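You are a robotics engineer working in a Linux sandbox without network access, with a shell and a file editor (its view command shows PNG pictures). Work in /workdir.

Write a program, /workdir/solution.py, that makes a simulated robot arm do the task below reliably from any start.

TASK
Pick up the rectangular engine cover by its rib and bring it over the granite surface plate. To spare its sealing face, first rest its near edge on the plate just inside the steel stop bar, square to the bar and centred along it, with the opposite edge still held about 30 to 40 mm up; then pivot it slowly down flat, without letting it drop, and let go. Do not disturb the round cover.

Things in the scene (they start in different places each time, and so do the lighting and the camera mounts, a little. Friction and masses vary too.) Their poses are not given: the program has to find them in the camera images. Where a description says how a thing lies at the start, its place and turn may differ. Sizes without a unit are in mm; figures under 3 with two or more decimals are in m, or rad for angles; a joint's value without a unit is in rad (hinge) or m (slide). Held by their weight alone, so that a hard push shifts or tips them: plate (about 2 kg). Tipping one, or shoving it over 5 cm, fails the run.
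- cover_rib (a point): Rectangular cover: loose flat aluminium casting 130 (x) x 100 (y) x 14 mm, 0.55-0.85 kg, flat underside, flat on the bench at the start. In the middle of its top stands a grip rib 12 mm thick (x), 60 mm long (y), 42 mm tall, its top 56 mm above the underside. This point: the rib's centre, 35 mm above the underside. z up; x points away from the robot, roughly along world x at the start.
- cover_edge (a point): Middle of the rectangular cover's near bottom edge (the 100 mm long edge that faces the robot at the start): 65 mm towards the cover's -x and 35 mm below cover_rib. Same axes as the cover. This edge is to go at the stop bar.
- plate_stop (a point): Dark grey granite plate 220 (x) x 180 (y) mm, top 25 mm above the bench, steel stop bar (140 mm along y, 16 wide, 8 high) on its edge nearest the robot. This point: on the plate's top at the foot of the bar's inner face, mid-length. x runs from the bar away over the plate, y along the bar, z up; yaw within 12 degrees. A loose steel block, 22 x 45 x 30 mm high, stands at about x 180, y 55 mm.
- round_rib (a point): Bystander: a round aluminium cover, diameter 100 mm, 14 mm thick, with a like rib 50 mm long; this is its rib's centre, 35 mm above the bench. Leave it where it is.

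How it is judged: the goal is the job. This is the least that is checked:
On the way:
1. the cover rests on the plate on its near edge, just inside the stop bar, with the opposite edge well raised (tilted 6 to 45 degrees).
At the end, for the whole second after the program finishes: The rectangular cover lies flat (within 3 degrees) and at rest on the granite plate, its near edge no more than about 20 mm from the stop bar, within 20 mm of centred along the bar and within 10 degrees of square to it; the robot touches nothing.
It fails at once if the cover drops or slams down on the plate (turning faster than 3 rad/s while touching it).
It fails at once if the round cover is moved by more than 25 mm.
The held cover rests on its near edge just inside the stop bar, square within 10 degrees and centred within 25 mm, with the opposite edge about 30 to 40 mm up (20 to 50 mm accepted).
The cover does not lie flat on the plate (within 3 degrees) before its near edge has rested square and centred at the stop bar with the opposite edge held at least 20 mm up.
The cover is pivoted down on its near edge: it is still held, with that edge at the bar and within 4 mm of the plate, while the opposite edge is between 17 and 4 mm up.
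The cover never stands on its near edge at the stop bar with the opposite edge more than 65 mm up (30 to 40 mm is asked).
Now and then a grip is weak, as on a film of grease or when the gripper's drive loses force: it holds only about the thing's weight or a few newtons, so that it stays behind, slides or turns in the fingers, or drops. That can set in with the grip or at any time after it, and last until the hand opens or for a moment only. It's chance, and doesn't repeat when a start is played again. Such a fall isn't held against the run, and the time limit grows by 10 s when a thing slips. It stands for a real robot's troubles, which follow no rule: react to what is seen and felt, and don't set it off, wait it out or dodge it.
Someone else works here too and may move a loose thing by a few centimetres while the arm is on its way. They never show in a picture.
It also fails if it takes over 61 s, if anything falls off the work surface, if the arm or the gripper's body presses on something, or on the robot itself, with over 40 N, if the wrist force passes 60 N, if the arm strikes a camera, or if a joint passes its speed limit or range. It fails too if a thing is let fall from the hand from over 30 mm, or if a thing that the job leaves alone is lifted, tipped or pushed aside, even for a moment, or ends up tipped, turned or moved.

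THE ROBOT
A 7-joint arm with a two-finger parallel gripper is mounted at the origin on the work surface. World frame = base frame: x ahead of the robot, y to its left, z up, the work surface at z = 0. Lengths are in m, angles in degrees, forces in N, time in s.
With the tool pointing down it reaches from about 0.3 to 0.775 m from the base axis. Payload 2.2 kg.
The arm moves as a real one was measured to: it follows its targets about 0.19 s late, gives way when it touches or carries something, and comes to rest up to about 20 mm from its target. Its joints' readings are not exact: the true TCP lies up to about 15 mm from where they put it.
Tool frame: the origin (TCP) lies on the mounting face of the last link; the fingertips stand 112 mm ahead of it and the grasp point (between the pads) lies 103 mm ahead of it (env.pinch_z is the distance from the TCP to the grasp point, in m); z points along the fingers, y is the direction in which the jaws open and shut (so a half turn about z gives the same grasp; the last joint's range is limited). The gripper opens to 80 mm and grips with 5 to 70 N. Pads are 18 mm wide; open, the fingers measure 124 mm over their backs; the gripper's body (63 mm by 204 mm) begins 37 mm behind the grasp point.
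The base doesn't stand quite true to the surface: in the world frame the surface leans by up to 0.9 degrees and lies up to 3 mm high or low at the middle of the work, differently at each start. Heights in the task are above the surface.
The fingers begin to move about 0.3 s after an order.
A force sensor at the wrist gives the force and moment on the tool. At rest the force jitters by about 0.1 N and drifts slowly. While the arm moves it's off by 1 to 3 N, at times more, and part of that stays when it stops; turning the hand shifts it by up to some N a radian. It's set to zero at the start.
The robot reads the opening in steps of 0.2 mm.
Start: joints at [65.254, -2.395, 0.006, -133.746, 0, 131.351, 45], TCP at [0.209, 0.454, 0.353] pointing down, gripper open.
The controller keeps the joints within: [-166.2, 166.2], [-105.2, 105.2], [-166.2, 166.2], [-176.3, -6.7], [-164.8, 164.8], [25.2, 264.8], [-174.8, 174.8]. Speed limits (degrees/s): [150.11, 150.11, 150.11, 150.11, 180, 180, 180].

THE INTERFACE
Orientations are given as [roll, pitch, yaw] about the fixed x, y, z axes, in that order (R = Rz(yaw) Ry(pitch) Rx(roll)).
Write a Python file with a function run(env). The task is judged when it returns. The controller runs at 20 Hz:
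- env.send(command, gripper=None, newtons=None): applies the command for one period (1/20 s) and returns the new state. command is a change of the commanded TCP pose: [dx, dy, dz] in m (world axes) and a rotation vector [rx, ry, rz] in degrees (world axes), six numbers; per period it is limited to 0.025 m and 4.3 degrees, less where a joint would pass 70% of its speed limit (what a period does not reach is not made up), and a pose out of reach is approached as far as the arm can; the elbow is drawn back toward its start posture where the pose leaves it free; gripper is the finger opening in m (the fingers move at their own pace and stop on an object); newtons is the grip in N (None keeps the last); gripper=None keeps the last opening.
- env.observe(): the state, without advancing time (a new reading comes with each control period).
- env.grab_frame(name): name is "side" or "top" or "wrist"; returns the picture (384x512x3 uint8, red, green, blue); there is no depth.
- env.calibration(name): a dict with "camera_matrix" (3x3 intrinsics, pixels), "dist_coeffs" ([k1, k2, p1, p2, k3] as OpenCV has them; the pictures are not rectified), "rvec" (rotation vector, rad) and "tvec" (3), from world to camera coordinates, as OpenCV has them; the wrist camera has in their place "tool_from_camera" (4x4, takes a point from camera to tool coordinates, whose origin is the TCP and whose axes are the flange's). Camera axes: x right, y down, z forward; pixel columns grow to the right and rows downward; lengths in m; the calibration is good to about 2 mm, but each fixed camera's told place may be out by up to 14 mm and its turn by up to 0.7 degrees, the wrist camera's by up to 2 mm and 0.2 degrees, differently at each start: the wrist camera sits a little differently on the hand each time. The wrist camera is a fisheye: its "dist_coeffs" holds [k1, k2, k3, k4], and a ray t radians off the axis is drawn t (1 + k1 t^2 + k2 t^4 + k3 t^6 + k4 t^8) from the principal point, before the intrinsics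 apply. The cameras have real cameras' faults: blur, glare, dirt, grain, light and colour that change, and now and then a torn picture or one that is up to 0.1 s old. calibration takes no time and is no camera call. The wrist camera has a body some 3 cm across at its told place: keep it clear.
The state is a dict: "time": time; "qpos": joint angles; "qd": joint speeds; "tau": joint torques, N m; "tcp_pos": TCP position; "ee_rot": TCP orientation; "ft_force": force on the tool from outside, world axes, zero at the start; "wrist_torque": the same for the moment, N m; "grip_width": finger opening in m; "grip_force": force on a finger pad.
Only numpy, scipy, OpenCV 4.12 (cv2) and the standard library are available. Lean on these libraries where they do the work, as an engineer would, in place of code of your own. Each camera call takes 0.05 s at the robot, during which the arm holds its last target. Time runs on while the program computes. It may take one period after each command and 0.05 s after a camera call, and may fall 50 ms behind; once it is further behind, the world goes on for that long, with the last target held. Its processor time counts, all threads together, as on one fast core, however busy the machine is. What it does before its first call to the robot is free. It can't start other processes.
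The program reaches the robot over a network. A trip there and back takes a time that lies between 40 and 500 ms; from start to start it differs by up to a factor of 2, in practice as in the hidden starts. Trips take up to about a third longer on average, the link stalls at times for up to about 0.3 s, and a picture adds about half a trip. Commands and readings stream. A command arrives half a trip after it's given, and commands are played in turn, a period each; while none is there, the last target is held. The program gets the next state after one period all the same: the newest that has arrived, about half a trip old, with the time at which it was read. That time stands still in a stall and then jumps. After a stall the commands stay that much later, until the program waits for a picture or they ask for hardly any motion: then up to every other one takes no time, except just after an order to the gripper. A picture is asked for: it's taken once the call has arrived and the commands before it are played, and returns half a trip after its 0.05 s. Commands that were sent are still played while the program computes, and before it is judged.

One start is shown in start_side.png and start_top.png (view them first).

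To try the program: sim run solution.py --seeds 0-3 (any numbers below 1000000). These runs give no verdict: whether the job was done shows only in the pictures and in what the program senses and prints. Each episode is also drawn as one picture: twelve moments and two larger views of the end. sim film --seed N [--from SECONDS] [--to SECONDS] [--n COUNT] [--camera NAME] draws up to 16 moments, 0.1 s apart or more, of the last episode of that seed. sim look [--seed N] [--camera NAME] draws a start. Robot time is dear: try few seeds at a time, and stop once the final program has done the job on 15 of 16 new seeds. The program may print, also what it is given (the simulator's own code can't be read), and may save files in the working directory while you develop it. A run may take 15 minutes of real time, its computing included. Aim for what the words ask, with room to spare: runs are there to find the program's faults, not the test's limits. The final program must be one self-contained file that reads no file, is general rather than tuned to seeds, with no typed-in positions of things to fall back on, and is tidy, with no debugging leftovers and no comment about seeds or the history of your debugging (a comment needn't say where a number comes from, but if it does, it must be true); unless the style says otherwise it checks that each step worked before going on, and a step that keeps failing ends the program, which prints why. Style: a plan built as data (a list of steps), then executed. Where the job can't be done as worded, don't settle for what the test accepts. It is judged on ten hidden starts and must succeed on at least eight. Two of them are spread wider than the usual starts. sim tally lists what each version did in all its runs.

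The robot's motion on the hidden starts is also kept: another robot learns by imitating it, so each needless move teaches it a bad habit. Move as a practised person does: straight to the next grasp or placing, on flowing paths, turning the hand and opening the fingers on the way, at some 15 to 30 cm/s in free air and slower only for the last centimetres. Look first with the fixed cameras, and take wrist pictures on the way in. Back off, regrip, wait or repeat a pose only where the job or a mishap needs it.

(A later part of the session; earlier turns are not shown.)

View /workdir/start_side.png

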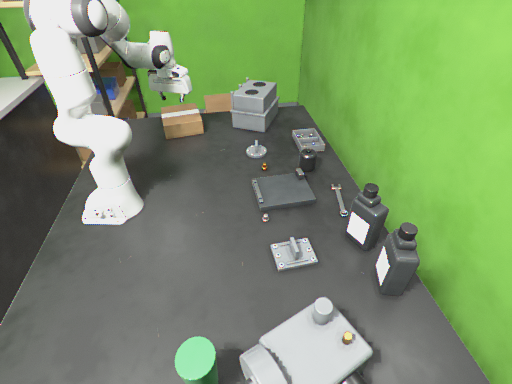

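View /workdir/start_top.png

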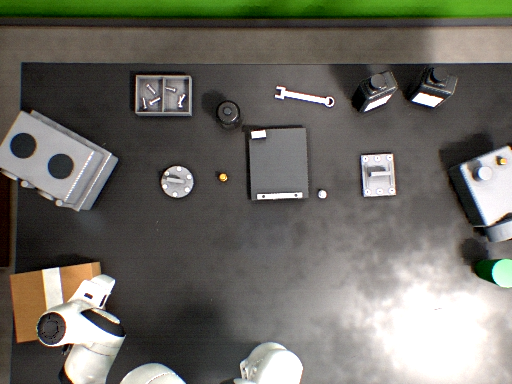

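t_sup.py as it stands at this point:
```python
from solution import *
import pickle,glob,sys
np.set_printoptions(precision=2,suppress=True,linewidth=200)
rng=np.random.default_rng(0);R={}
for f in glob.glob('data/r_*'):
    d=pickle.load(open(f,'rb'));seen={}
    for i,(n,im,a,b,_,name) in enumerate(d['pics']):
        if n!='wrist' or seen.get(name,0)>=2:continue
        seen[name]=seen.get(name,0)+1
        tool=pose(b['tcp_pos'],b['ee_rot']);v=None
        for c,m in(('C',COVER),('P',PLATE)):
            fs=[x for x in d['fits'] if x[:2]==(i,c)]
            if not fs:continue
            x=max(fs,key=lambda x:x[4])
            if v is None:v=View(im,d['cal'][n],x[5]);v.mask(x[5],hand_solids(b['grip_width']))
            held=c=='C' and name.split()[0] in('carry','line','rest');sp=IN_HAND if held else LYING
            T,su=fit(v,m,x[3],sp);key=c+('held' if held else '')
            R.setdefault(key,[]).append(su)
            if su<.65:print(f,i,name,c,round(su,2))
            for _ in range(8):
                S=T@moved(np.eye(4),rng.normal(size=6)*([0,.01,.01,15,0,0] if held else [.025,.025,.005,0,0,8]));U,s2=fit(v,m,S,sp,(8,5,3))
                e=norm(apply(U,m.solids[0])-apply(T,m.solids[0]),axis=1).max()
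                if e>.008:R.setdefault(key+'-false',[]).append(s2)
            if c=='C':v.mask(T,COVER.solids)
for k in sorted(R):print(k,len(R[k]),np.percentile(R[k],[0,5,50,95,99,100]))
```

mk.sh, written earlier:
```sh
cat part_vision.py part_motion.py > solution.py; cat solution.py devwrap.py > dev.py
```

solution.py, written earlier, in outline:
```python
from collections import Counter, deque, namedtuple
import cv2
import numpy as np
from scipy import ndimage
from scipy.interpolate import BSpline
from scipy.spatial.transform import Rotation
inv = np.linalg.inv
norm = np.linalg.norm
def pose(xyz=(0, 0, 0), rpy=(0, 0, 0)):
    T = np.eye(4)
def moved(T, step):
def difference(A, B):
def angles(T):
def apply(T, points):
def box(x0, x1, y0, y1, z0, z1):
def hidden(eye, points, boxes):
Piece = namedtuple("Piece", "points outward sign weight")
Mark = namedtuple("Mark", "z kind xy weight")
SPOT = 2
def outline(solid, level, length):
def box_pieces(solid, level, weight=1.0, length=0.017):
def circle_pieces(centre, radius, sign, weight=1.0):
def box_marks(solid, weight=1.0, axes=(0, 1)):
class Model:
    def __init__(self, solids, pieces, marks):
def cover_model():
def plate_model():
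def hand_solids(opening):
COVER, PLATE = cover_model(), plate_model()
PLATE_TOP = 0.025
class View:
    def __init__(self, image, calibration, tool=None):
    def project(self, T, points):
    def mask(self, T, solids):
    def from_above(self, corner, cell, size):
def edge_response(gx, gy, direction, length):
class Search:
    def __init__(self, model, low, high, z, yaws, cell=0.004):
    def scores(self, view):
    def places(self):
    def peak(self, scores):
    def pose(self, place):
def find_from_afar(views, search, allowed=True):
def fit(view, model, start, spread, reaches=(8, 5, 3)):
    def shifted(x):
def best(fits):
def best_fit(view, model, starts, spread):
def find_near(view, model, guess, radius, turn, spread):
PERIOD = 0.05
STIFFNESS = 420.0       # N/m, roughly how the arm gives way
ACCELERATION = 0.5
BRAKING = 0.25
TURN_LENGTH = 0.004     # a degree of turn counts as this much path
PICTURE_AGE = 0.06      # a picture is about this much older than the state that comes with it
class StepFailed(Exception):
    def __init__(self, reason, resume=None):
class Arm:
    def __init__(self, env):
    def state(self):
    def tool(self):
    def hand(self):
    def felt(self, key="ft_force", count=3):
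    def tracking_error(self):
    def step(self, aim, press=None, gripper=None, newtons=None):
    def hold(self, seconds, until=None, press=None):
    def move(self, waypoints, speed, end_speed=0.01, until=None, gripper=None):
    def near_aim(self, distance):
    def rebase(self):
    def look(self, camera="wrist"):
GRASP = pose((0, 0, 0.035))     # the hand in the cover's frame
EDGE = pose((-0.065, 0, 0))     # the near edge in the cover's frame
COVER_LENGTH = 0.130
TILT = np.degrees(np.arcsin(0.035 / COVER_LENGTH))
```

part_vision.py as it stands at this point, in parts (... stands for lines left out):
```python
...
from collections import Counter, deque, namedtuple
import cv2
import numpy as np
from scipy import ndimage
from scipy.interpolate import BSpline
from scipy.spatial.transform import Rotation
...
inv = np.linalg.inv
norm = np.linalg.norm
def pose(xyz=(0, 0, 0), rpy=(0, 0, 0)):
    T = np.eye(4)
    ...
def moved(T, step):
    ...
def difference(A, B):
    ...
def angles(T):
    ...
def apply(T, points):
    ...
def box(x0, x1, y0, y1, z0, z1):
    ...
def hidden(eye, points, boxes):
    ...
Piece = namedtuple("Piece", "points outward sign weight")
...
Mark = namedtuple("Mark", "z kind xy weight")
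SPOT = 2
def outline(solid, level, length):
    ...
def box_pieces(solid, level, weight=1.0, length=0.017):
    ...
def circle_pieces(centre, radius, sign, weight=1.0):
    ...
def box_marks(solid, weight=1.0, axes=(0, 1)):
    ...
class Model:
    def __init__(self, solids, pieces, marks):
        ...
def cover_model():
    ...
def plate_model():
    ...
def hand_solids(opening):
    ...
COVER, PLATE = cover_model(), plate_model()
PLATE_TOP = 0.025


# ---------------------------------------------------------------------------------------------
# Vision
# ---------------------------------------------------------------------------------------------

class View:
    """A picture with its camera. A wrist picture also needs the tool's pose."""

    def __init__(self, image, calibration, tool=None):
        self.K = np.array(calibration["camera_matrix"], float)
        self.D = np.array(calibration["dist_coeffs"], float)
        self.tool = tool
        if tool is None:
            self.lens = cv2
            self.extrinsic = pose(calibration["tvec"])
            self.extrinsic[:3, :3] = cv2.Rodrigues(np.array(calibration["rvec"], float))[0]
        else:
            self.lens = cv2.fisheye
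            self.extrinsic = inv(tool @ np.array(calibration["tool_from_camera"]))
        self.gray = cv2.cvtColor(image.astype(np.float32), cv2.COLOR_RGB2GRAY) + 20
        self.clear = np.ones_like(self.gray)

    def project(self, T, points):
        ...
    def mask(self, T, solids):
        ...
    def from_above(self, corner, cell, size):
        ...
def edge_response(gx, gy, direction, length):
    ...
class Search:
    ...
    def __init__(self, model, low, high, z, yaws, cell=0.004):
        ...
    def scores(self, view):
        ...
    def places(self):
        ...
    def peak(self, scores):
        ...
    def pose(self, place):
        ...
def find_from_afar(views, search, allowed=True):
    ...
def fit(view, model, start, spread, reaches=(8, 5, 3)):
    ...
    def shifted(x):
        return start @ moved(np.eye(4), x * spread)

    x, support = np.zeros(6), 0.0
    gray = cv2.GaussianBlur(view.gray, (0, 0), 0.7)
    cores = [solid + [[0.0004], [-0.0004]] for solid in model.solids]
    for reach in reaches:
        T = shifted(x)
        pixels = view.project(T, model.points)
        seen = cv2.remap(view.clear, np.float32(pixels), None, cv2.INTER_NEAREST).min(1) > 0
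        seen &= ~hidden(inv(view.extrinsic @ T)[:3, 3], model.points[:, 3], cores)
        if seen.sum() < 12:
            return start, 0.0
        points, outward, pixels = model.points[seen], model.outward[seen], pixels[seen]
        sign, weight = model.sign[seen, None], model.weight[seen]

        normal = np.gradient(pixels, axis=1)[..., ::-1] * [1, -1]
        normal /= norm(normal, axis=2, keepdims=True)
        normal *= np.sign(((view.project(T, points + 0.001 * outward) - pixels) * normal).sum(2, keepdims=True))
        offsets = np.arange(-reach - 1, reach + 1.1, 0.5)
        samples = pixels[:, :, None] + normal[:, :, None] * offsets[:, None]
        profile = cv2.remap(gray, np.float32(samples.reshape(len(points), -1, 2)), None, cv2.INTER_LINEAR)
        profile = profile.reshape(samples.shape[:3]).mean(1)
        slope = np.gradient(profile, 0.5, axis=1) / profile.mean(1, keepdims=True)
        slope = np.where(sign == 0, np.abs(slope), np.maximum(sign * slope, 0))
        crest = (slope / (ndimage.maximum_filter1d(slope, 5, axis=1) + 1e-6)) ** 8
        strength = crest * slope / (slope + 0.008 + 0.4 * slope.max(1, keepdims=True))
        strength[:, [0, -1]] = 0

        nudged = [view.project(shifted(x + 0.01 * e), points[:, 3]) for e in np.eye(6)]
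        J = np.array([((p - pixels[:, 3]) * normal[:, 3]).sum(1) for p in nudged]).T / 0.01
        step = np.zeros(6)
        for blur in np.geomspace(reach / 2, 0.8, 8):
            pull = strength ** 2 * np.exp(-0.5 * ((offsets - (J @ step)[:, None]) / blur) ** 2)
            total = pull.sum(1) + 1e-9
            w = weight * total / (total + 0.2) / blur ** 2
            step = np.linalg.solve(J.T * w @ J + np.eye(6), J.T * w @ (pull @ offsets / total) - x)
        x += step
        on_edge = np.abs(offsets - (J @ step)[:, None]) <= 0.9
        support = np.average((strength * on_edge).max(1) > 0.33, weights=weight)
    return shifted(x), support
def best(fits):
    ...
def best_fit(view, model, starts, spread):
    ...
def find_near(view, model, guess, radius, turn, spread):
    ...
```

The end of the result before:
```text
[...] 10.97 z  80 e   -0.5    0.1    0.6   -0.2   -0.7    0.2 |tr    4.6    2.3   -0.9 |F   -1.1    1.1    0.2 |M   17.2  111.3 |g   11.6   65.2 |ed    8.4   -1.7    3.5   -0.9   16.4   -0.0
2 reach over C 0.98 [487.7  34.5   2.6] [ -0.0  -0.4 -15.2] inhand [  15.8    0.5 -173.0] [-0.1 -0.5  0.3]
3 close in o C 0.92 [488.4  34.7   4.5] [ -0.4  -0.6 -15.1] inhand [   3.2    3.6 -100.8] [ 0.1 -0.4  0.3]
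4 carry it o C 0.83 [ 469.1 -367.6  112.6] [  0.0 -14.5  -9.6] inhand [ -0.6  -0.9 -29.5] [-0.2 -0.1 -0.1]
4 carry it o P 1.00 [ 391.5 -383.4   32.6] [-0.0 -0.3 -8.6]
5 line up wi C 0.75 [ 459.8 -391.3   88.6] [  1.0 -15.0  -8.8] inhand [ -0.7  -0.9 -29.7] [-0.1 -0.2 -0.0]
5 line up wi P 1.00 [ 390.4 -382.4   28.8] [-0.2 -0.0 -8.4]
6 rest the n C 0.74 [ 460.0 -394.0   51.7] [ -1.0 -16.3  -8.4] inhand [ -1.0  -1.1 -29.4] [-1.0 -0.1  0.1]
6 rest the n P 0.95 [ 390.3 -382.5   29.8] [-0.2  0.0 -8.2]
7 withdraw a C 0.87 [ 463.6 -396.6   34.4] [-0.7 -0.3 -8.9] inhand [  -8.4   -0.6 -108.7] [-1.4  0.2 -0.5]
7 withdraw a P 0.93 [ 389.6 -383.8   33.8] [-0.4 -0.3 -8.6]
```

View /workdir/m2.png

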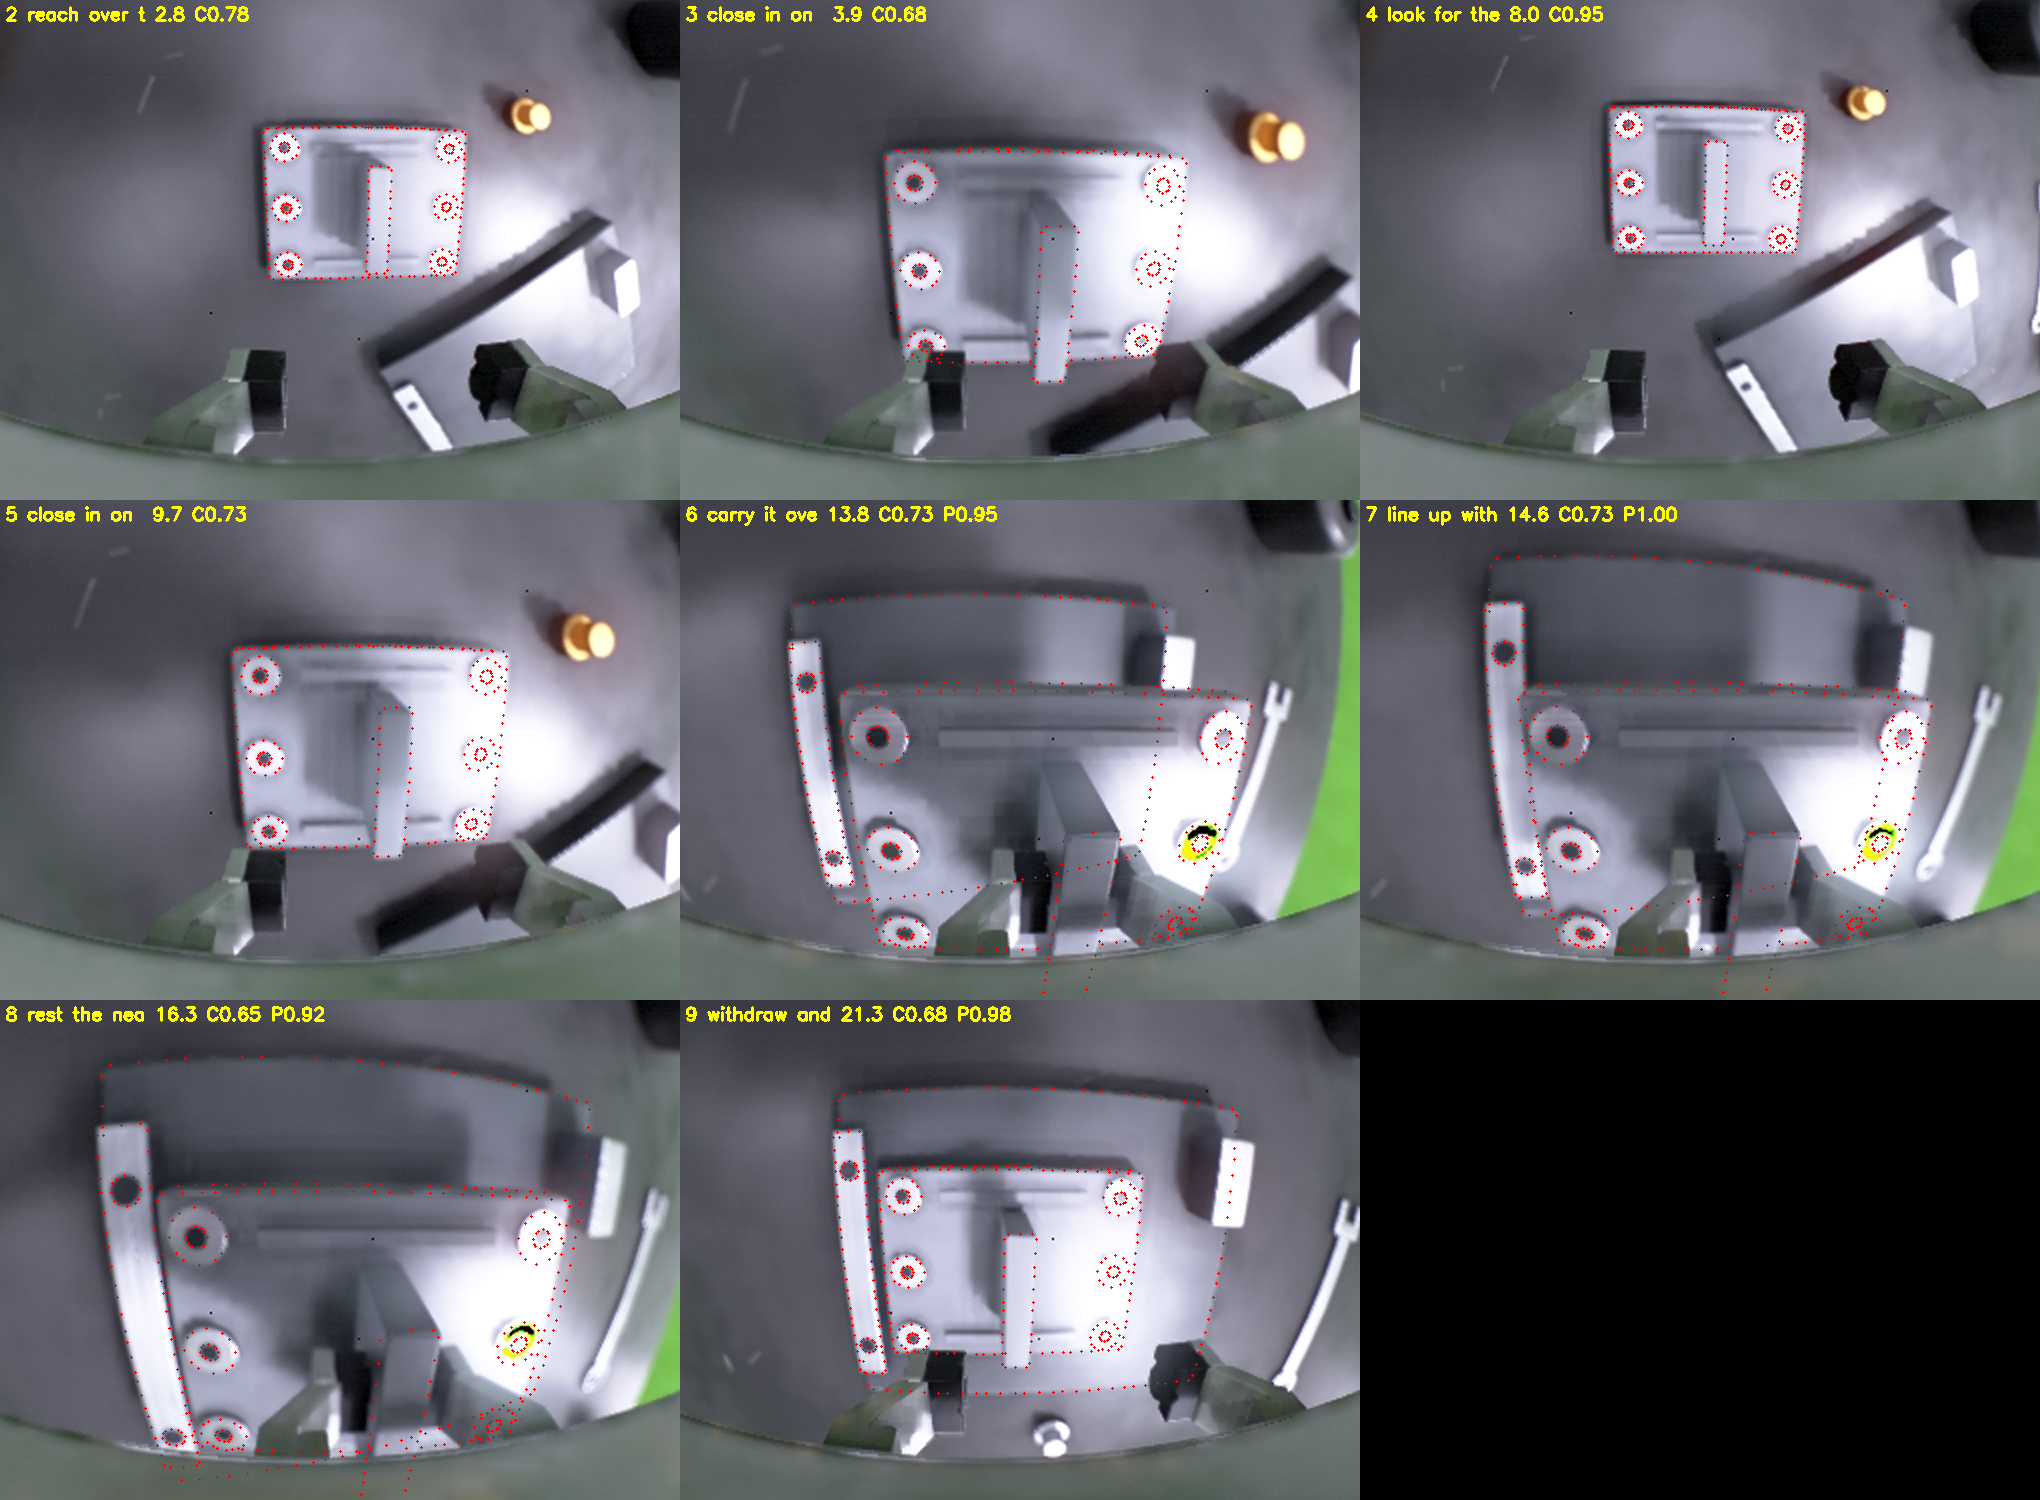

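```bash
cd /workdir; python3 - <<'E'
s=open('part_vision.py').read()
a='''        support = np.average((strength * on_edge).max(1) > 0.33, weights=weight)
'''
assert a in s
s=s.replace(a,'''        found = (strength * on_edge).max(1) > 0.33
        in_glare = ~found & (np.where(on_edge, profile, 0).max(1) > GLARE)
        support = weight @ found / (weight @ np.where(in_glare, 0.3, 1))
''')
s=s.replace("cv2.COLOR_RGB2GRAY) + 20\n","cv2.COLOR_RGB2GRAY) + BLACK\n")
s=s.replace("class View:","BLACK = 20              # added to the grey levels, so that grain in the dark is no contrast\nGLARE = BLACK + 235     # brighter than this, an edge may be burnt out\n\n\nclass View:")
open('part_vision.py','w').write(s)
E
sh mk.sh; python3 t_sup.py; cat > st.py <<'E'
import pickle,glob,numpy as np,sys,os
np.set_printoptions(precision=1,suppress=True,linewidth=200,floatmode='fixed')
for f in sorted(glob.glob('data/r_*'),key=os.path.getmtime)[-int(sys.argv[1]):]:
    d=pickle.load(open(f,'rb'));st=d['steps'];k=[i for i,s in enumerate(st) if s[0].startswith('pivot')]
    if not k or k[-1]+2>=len(st):continue
    k=k[-1];L=d['log'];a,b,c,e=(st[k+j][1] for j in(-1,0,1,2));m=np.repeat([1e3,1],3)
    F=np.array([l[2]['ft_force'] for l in L]);h=np.median(F[a-5:a+8,2]);ed=np.array([l[3]*m for l in L]);t=np.array([l[2]['time'] for l in L])
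    i=a+np.argmax(F[a:b,2]>h+2.5)
    print(f[7:],'touch h %.1f v %.0f mingap %.1f'%(ed[i,2],(ed[i-4,2]-ed[i-1,2])/max(t[i-1]-t[i-4],.01),ed[a:b,0].min()),'rest',ed[b],'pivot dz %.1f minN %.1f maxFxy %.1f'%(ed[b:c,2].max()-ed[b,2],F[b+3:c,2].min()-h,np.linalg.norm(F[a:e,:2],axis=1).max()),'tilt@stop %.1f @open %.1f'%(ed[c,4],ed[e-3,4]))
E
python3 st.py 16
```

```text
data/r_327407.pkl 4 carry it over the plate C 0.43
data/r_414129.pkl 5 line up with the bar C 0.58
C 68 [0.85 0.87 0.97 1.   1.   1.  ]
C-false 535 [0.09 0.24 0.37 0.58 0.67 0.71]
Cheld 60 [0.43 0.77 0.88 0.93 0.95 0.95]
Cheld-false 421 [0.2  0.29 0.47 0.62 0.65 0.72]
P 67 [0.81 0.89 0.96 1.   1.   1.  ]
P-false 519 [0.   0.   0.46 0.72 0.85 0.95]
280312.pkl touch h 3.0 v 21 mingap 6.2 rest [ 4.4 -1.5 -0.5  0.3 15.5  0.4] pivot dz 1.1 minN 5.2 maxFxy 1.8 tilt@stop 0.1 @open -0.3
143557.pkl touch h 5.6 v 38 mingap 6.7 rest [ 7.2  2.8  1.3 -0.9 15.7 -1.3] pivot dz 1.9 minN 6.0 maxFxy 1.6 tilt@stop -0.1 @open -0.6
197585.pkl touch h 3.2 v 22 mingap 7.2 rest [ 7.8  1.4  1.0 -1.3 15.9 -0.1] pivot dz 0.7 minN 4.8 maxFxy 2.1 tilt@stop 1.1 @open 0.8
10497.pkl touch h 2.4 v 27 mingap 4.9 rest [ 6.2 -1.9  0.7  0.4 16.0  0.3] pivot dz 1.0 minN 1.6 maxFxy 2.0 tilt@stop 1.2 @open 0.9
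14787.pkl touch h 1.9 v 21 mingap 4.6 rest [ 5.6 -0.4  0.1 -1.0 15.9  0.2] pivot dz 1.5 minN 5.7 maxFxy 2.0 tilt@stop 0.1 @open -0.4
55212.pkl touch h 3.4 v 27 mingap 6.2 rest [ 7.8 -2.1  2.4 -0.5 16.0 -0.2] pivot dz 1.6 minN 4.9 maxFxy 1.6 tilt@stop -0.1 @open -0.3
414129.pkl touch h 3.1 v 18 mingap 2.8 rest [ 4.1 -1.7  1.4  0.3 15.9  0.0] pivot dz 1.4 minN 5.5 maxFxy 2.4 tilt@stop 0.3 @open -0.3
190300.pkl touch h 1.6 v 36 mingap 2.8 rest [ 3.4  1.7  1.2 -0.1 15.6  0.1] pivot dz 2.4 minN 5.6 maxFxy 2.1 tilt@stop 0.4 @open -0.1
477273.pkl touch h 2.0 v 29 mingap 2.0 rest [ 4.3  1.6  0.1  1.3 15.9 -0.9] pivot dz 2.7 minN 5.5 maxFxy 2.0 tilt@stop 0.1 @open -0.1
327407.pkl touch h 1.7 v 24 mingap 2.8 rest [ 7.3 -1.7  0.4 -0.5 16.0 -0.4] pivot dz 1.8 minN 5.6 maxFxy 2.0 tilt@stop -0.1 @open -0.6
104918.pkl touch h 2.1 v 22 mingap 2.4 rest [ 7.4  0.8  0.4  0.2 16.1  0.1] pivot dz 0.7 minN 5.7 maxFxy 2.3 tilt@stop -0.2 @open -0.5
22035.pkl touch h 2.1 v 20 mingap 5.6 rest [ 5.6 -0.9 -1.3  0.2 15.6  0.7] pivot dz 1.4 minN 4.7 maxFxy 1.7 tilt@stop 0.6 @open -0.1
128583.pkl touch h 5.6 v 40 mingap 5.4 rest [ 8.4 -1.6  3.6 -0.8 16.4 -0.1] pivot dz 2.3 minN 5.8 maxFxy 2.3 tilt@stop 0.4 @open 0.1
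279175.pkl touch h 12.3 v 46 mingap 0.3 rest [ 6.0 -0.6  3.2 -0.2 15.8 -0.8] pivot dz 1.6 minN 6.2 maxFxy 1.9 tilt@stop 0.9 @open 0.6
25408.pkl touch h 1.5 v 19 mingap 4.7 rest [ 5.8 -1.2 -0.5 -0.8 15.8 -0.0] pivot dz 1.7 minN 2.1 maxFxy 2.7 tilt@stop 0.3 @open 0.0
```

```bash
cd /workdir; python3 show.py 279175 8.3 12 2| cut -c1-200; python3 show.py 104918 14.8 17.5 2| cut -c1-200 | head -32
```

```text
 8.38 z 143 e   27.1  -44.4   -5.9   -0.9    4.7    1.3 |tr    1.8   23.5   -0.7 |F   -0.5    0.6   -7.9 |M   -3.5   47.3 |g   11.6   64.9 |ed   55.8  -87.3   77.4   -0.5    8.1    2.0
 8.48 z 146 e   22.9  -37.3   -1.4   -0.9    4.3    1.3 |tr    1.5   23.9   -0.8 |F    0.4    0.8   -7.4 |M   -5.4   54.2 |g   11.6   64.9 |ed   50.7  -67.2   79.0   -0.5    9.3    1.8
 8.58 z 148 e   18.7  -30.8    3.7   -0.8    3.8    1.2 |tr    1.1   24.3   -0.8 |F    0.1    0.0   -8.2 |M   -7.9   59.7 |g   11.6   64.9 |ed   46.6  -52.9   80.5   -0.5   10.3    1.6
 8.68 z 150 e   14.3  -24.4    7.9   -0.8    3.3    1.0 |tr    0.7   24.4   -0.9 |F    0.5    0.3   -7.6 |M   -8.6   65.2 |g   11.6   64.9 |ed   41.7  -37.1   81.6   -0.4   11.5    1.3
 8.78 z 149 e    9.8  -17.6    9.6   -0.7    2.7    0.8 |tr    0.3   24.1   -1.0 |F   -0.4    0.3   -6.9 |M   -9.3   69.3 |g   11.6   64.9 |ed   37.6  -24.9   81.2   -0.4   12.4    1.0
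== line up with the bar
-- pic
 9.18 z 138 e   -0.8   -1.0    4.9   -0.5    1.5    0.6 |tr   -0.1   23.6   -1.1 |F   -0.3    0.9   -8.0 |M   -9.1   84.7 |g   11.6   64.9 |ed   20.3    4.8   69.0   -0.0   14.5    1.4
 9.28 z 138 e    0.7    4.1    8.5   -0.3    1.2    0.8 |tr    0.1   23.3   -1.3 |F   -0.0    0.2   -7.5 |M  -18.0   83.0 |g   11.6   64.9 |ed   16.1   10.5   63.6   -0.0   14.9    1.3
 9.38 z 137 e    2.4    7.8   13.5   -0.2    0.7    0.8 |tr    0.4   23.2   -1.4 |F    0.3   -0.0   -7.8 |M  -16.6   71.0 |g   11.6   64.9 |ed   16.2   10.4   63.4   -0.0   15.0    1.2
 9.40 z 137 e    3.8   10.6   19.5   -0.1    0.5    0.9 |tr    0.8   23.0   -1.6 |F    0.2   -0.1   -7.6 |M  -15.8   72.1 |g   11.6   64.9 |ed   15.9   10.4   62.7   -0.0   15.2    1.0
 9.58 z 134 e    0.7   10.8   22.1    0.0    0.4    0.5 |tr    0.9   22.8   -1.6 |F   -0.7    0.4   -7.6 |M  -14.6   83.4 |g   11.6   64.9 |ed   13.2   10.6   60.3    0.1   15.3    0.6
 9.68 z 132 e   -0.8    9.8   24.2    0.0    0.4    0.3 |tr    1.2   22.1   -1.7 |F    0.4    0.5   -7.7 |M  -15.8   84.6 |g   11.6   64.9 |ed   10.7    9.9   58.4    0.1   15.2    0.4
== rest the near edge
-- pic
10.05 z 116 e   -4.2    2.9   17.6   -0.1    0.4   -0.7 |tr    1.7   20.8   -1.8 |F    0.7   -0.2   -8.3 |M  -16.8   79.2 |g   11.6   64.9 |ed    5.7    4.5   50.0   -0.3   15.5   -0.7
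10.15 z 111 e   -4.4    1.8   16.5   -0.2    0.5   -0.9 |tr    2.4   19.4   -1.9 |F   -0.1   -0.4   -8.2 |M  -15.1   86.4 |g   11.6   64.9 |ed    4.6    3.1   43.9   -0.3   15.4   -0.9
10.25 z 107 e   -4.1    1.4   16.7   -0.2    0.4   -1.1 |tr    3.3   18.6   -1.9 |F    0.0    0.1   -7.1 |M  -16.1   78.7 |g   11.6   64.9 |ed    3.8    2.5   39.4   -0.4   15.3   -1.1
10.34 z 102 e   -3.7    1.6   16.6   -0.2    0.3   -1.3 |tr    4.3   18.1   -2.0 |F    0.5   -0.2   -7.7 |M  -14.5   79.3 |g   11.6   64.9 |ed    3.6    2.6   35.2   -0.3   15.4   -1.2
10.45 z  97 e   -3.7    2.1   15.5   -0.1    0.2   -1.4 |tr    5.2   17.6   -2.1 |F   -0.1    0.3   -8.1 |M  -13.8   80.9 |g   11.6   64.9 |ed    3.0    3.3   29.6   -0.2   15.4   -1.3
10.54 z  92 e   -3.9    2.4   13.7   -0.1    0.2   -1.3 |tr    6.1   17.0   -2.2 |F    0.1    0.2   -7.1 |M  -14.4   80.5 |g   11.6   64.9 |ed    2.4    3.7   24.7   -0.1   15.4   -1.3
10.65 z  88 e   -4.4    2.4   10.9   -0.0    0.2   -1.0 |tr    7.1   16.4   -2.2 |F    0.2    0.5   -7.7 |M  -14.0   80.0 |g   11.6   64.9 |ed    1.9    3.8   21.0   -0.0   15.4   -1.2
10.75 z  84 e   -5.1    2.0    8.8    0.0    0.2   -0.8 |tr    8.1   15.8   -2.3 |F    0.2    0.5   -8.1 |M  -15.2   83.1 |g   11.6   64.9 |ed    0.9    3.5   16.0    0.0   15.4   -0.9
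10.85 z  81 e   -4.7    1.6    8.4    0.0    0.1   -0.6 |tr    9.1   15.2   -2.3 |F   -1.4    1.1   -0.9 |M  -22.3  132.0 |g   11.6   65.2 |ed    0.3    2.9   12.3    0.1   15.4   -0.7
10.93 z  82 e   -3.5    1.2   10.8    0.1   -0.0   -0.5 |tr   10.0   14.6   -2.3 |F    0.6    0.5   -6.5 |M  -16.5   75.0 |g   11.6   64.9 |ed    1.6    2.2   11.8    0.1   15.6   -0.6
11.05 z  79 e   -2.7    0.7   10.2    0.1   -0.1   -0.4 |tr   10.8   13.6   -2.3 |F    0.3    0.7   -7.0 |M  -17.3   78.7 |g   11.6   64.9 |ed    2.5    1.6   10.9    0.1   15.7   -0.5
11.15 z  75 e   -2.3    0.3    8.3    0.1   -0.0   -0.3 |tr   11.5   12.7   -2.3 |F    0.4   -0.1   -7.0 |M  -17.6   64.2 |g   11.6   64.9 |ed    2.7    1.1    7.3    0.1   15.7   -0.4
11.25 z  73 e   -0.8    0.3    8.4    0.1   -0.1   -0.3 |tr   12.0   12.0   -2.3 |F   -1.9    0.2    1.7 |M  -34.1  146.4 |g   11.6   65.4 |ed    3.7    0.7    3.7    0.1   15.7   -0.3
11.35 z  74 e    0.6   -0.1    9.2    0.1   -0.3   -0.3 |tr   12.2   11.5   -2.3 |F   -0.1    0.3   -2.3 |M  -25.8   98.4 |g   11.6   65.0 |ed    5.4    0.4    3.7    0.1   15.9   -0.3
11.40 z  74 e    0.9   -0.1    9.0    0.1   -0.3   -0.3 |tr   12.2   11.2   -2.2 |F   -1.0    0.7   -0.6 |M  -23.9  113.4 |g   11.6   65.1 |ed    6.3    0.1    3.7    0.1   16.0   -0.3
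11.55 z  74 e    1.2   -0.1    8.8    0.1   -0.4   -0.3 |tr   12.1   11.2   -2.2 |F   -1.6    0.3    0.7 |M  -31.2  125.1 |g   11.6   65.2 |ed    6.5    0.1    3.4    0.1   16.0   -0.3
== pivot it down
-- pic
11.95 z  74 e   -0.5   -0.0    0.7    0.0   -0.7    0.0 |tr   10.7    2.5   -1.7 |F   -1.5    0.3    0.9 |M  -30.5  123.7 |g   11.6   65.2 |ed    6.0   -0.7    3.2   -0.2   15.8   -0.8
2 reach over C 0.74 [ 629.8 -252.5    5.1] [-0.4  0.1  9.6] inhand [   9.3   -2.6 -167.3] [0.7 0.1 0.2]
3 close in o C 0.73 [ 630.4 -252.3    7.6] [-0.8  0.1  9.5] inhand [  2.8  -1.2 -92.2] [-1.1 -0.4 -0.4]
4 carry it o C 0.79 [571.6 -54.9 116.3] [ -0.3 -13.8   6.9] inhand [ -0.3   2.9 -29.2] [ 0.1 -0.1  0.2]
4 carry it o P 0.95 [486.7 -65.5  29.8] [-0.3  0.3  5.3]
5 line up wi C 0.73 [554.8 -53.9  94.4] [ -0.8 -15.0   4.9] inhand [ -0.2   2.7 -28.8] [-0.4 -0.2  0.2]
5 line up wi P 1.00 [485.9 -65.8  25.0] [-0.5  0.5  5.3]
6 rest the n C 0.70 [554.3 -59.7  46.3] [ -0.8 -15.3   4.9] inhand [ -0.7   2.6 -28.2] [-0.8 -0.0 -0.0]
6 rest the n P 0.94 [485.8 -65.0  25.9] [-0.5  0.5  5.6]
7 withdraw a C 0.76 [558.9 -61.2  29.9] [-0.9 -0.3  4.5] inhand [  -9.6    0.7 -104.1] [-1.3  0.4 -0.2]
7 withdraw a P 0.97 [486.5 -66.6  30.0] [-0.7  0.0  5.2]
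14.89 z 139 e   11.2   -4.0    2.5    0.3    4.6   -1.3 |tr    1.3   16.6   -0.7 |F   -1.0   -0.1   -7.2 |M   24.5   64.0 |g   11.6   65.0 |ed   46.1   -2.9   68.3   -0.5   10.2   -1.4
== line up with the bar
-- pic
15.19 z 132 e    2.4    3.9    1.4   -0.3    1.5   -0.9 |tr    1.0   17.0   -0.8 |F   -1.7    0.4   -7.6 |M   24.6   84.8 |g   11.6   65.0 |ed   21.0    6.1   60.2   -0.3   14.3   -1.4
15.26 z 132 e    4.4    4.1    7.3   -0.2    1.3   -1.1 |tr    1.0   17.5   -1.0 |F   -1.1    0.2   -7.8 |M   24.3   82.4 |g   11.6   65.0 |ed   19.5    6.4   59.0   -0.3   14.5   -1.4
15.39 z 131 e    6.3    3.1   13.4   -0.2    0.9   -1.0 |tr    1.1   17.7   -1.2 |F    0.3    0.0   -7.8 |M   22.5   68.7 |g   11.6   65.0 |ed   19.5    6.4   58.8   -0.3   14.5   -1.4
15.48 z 130 e    6.4    1.8   18.5   -0.2    0.7   -0.9 |tr    1.0   17.9   -1.3 |F   -0.5    0.2   -7.8 |M   19.2   78.8 |g   11.6   65.0 |ed   19.2    4.3   57.0   -0.3   15.0   -1.0
15.59 z 128 e    5.5    0.6   22.8   -0.2    0.6   -0.8 |tr    1.0   18.0   -1.5 |F   -0.2   -0.2   -7.7 |M   22.1   76.2 |g   11.6   65.0 |ed   17.4    2.6   55.0   -0.3   15.0   -0.8
15.68 z 126 e    3.9   -0.4   24.8   -0.3    0.4   -0.6 |tr    0.9   17.7   -1.6 |F   -0.2   -0.6   -7.5 |M   18.1   76.8 |g   11.6   65.0 |ed   15.8    1.3   53.1   -0.3   15.2   -0.6
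== rest the near edge
-- pic
16.05 z 107 e   -4.0   -2.0    8.8   -0.2    0.3   -0.2 |tr    1.1   17.0   -1.7 |F   -0.4   -0.1   -8.3 |M   19.1   81.6 |g   11.6   65.0 |ed    7.0   -3.2   34.2   -0.5   14.7    0.2
16.15 z 104 e   -3.3   -2.2    9.4   -0.3    0.7   -0.1 |tr    1.7   16.2   -1.7 |F   -0.5   -0.9   -7.8 |M   16.4   86.3 |g   11.6   65.0 |ed    5.9   -3.3   29.5   -0.5   14.6    0.2
16.25 z 102 e   -2.0   -2.3   12.0   -0.3    0.8    0.0 |tr    2.6   15.6   -1.8 |F   -0.3   -0.6   -7.8 |M   18.0   80.0 |g   11.6   65.0 |ed    5.3   -3.3   27.5   -0.5   14.5    0.2
16.35 z 100 e   -0.6   -2.3   13.7   -0.2    0.7    0.1 |tr    3.6   15.3   -1.8 |F   -0.2   -0.5   -7.0 |M   17.1   80.1 |g   11.6   65.0 |ed    5.6   -3.0   25.5   -0.4   14.8    0.2
16.44 z  97 e   -0.3   -2.0   12.7   -0.2    0.4    0.0 |tr    4.4   15.1   -1.8 |F   -0.0   -0.3   -7.4 |M   17.3   80.1 |g   11.6   65.0 |ed    5.7   -2.5   22.7   -0.3   15.1    0.1
16.53 z  94 e   -0.8   -1.7   11.1   -0.1    0.2   -0.0 |tr    5.1   14.6   -1.8 |F   -0.2   -0.1   -7.6 |M   17.9   84.0 |g   11.6   65.0 |ed    5.4   -2.1   19.1   -0.2   15.3    0.1
16.64 z  89 e   -1.7   -1.2    8.8   -0.1    0.2   -0.1 |tr    5.6   14.2   -1.8 |F   -0.6    0.3   -7.0 |M   19.8   87.9 |g   11.6   65.0 |ed    4.7   -1.7   15.3   -0.2   15.4   -0.0
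16.75 z  86 e   -2.4   -0.9    7.4   -0.1    0.2   -0.1 |tr    6.0   13.7   -1.8 |F   -0.9   -0.4   -7.2 |M   16.0   89.3 |g   11.6   65.0 |ed    3.5   -1.4   11.1   -0.1   15.4   -0.1
16.85 z  83 e   -2.8   -0.9    6.9   -0.0    0.2   -0.0 |tr    6.6   13.4   -1.9 |F   -0.7   -0.2   -7.6 |M   18.2   89.8 |g   11.6   65.0 |ed    2.8   -1.3    8.5   -0.1   15.4   -0.0
16.95 z  81 e   -3.0   -1.1    6.7   -0.0    0.2   -0.0 |tr    7.1   13.2   -1.9 |F   -0.5   -0.2   -7.5 |M   18.4   86.8 |g   11.6   65.0 |ed    2.5   -1.5    6.0   -0.1   15.4   -0.0
17.05 z  79 e   -3.1   -1.3    6.7   -0.0    0.1    0.0 |tr    7.7   13.1   -1.9 |F   -0.4   -0.4   -7.7 |M   17.0   87.8 |g   11.6   65.0 |ed    2.4   -1.7    3.9   -0.0   15.5   -0.0
17.15 z  78 e   -3.0   -1.4    7.0    0.0    0.0    0.0 |tr    8.4   12.9   -2.0 |F   -0.5   -1.1   -4.3 |M   15.7  102.2 |g   11.6   65.1 |ed    2.4   -1.9    2.1   -0.0   15.5    0.0
17.25 z  78 e   -1.8   -0.9    8.2    0.1   -0.2    0.1 |tr    8.9   12.4   -2.0 |F   -0.2   -0.0   -4.4 |M   26.9   88.8 |g   11.6   65.0 |ed    3.1   -1.6    0.9    0.1   15.7    0.1
17.35 z  78 e   -0.8   -0.5    8.1    0.1   -0.4    0.2 |tr    9.3   10.9   -1.9 |F   -1.1   -0.4   -3.1 |M   22.8  100.8 |g   11.6   65.1 |ed    4.3   -0.9    1.0    0.2   15.9    0.1
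17.45 z  78 e    0.1   -0.0    8.0    0.2   -0.6    0.3 |tr    9.6    9.4   -1.9 |F   -1.3   -0.7   -1.2 |M   21.2  105.0 |g   11.6   65.2 |ed    5.1   -0.6    0.7    0.2   16.0    0.2
2 reach over C 1.00 [581.5 -50.7  -3.8] [  0.2  -0.1 -24.5] inhand [  25.6    7.7 -162.1] [ 0.8 -0.3  1.1]
3 close in o C 1.00 [580.6 -48.3   2.6] [  0.2  -0.3 -24.3] inhand [  2.0   4.1 -83.4] [ 0.6 -0.4  0.4]
5 look for t C 0.98 [527.3 138.9  29.1] [  0.6  -0.8 -15.7] inhand [ -18.4   54.4 -167.9] [0.5 1.1 0.2]
6 close in o C 0.99 [528.5 140.2  25.1] [  0.2  -0.4 -15.8] inhand [   2.2   10.2 -102.1] [-0.1 -0.3 -1.4]
7 carry it o C 0.93 [502.4 197.1 105.6] [ -0.5 -12.9 -11.4] inhand [ -0.2  -1.8 -31.1] [ 0.3 -0.1  0.0]
7 carry it o P 0.95 [414.4 209.3  27.2] [-0.3  0.3 -9.7]
```

```bash
cd /workdir; cat > mo.py <<'E'
import pickle,glob,numpy as np,sys,os,cv2
fs=sorted(glob.glob('data/r_*'),key=os.path.getmtime)[-16:];g=np.full((1200,1800,3),255,'u1');n=0
for f in fs:
    d=pickle.load(open(f,'rb'));st=d['steps'];k=[i for i,s in enumerate(st) if s[0].startswith('pivot')]
    if not k or k[-1]+2>=len(st):continue
    k=k[-1];L=d['log'];b,c,e=(st[k+j][1] for j in(0,1,2));L=L[b:e]
    F=np.array([l[2]['ft_force'] for l in L]);M=np.array([l[2]['wrist_torque'] for l in L]);ti=np.array([l[3][4] for l in L])
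    from solution import angles
    y=np.radians(angles(L[-1][0])[2]);ex,ey=np.array([np.cos(y),np.sin(y),0]),np.array([-np.sin(y),np.cos(y),0])
    x0,y0=n%4*450,n//4*300+220;x=x0+np.arange(len(L))*5;n+=1
    for v,col in((M@ey*150,(0,0,255)),((M@ey+.24*F@ex)*150,(0,160,0)),(ti*20,(255,0,0)),(F[:,2]*10,(0,0,0))):cv2.polylines(g,[np.c_[x,y0-np.clip(v,-70,210)].astype('i4')],False,col,1)
    cv2.line(g,(x0,y0),(x0+440,y0),(180,180,180));cv2.line(g,(x0+(c-b)*5,y0-200),(x0+(c-b)*5,y0+50),(180,180,180));cv2.putText(g,f[7:],(x0,y0+70),0,.5,0)
cv2.imwrite('m.png',g)
E
python3 mo.py
```

View /workdir/m.png

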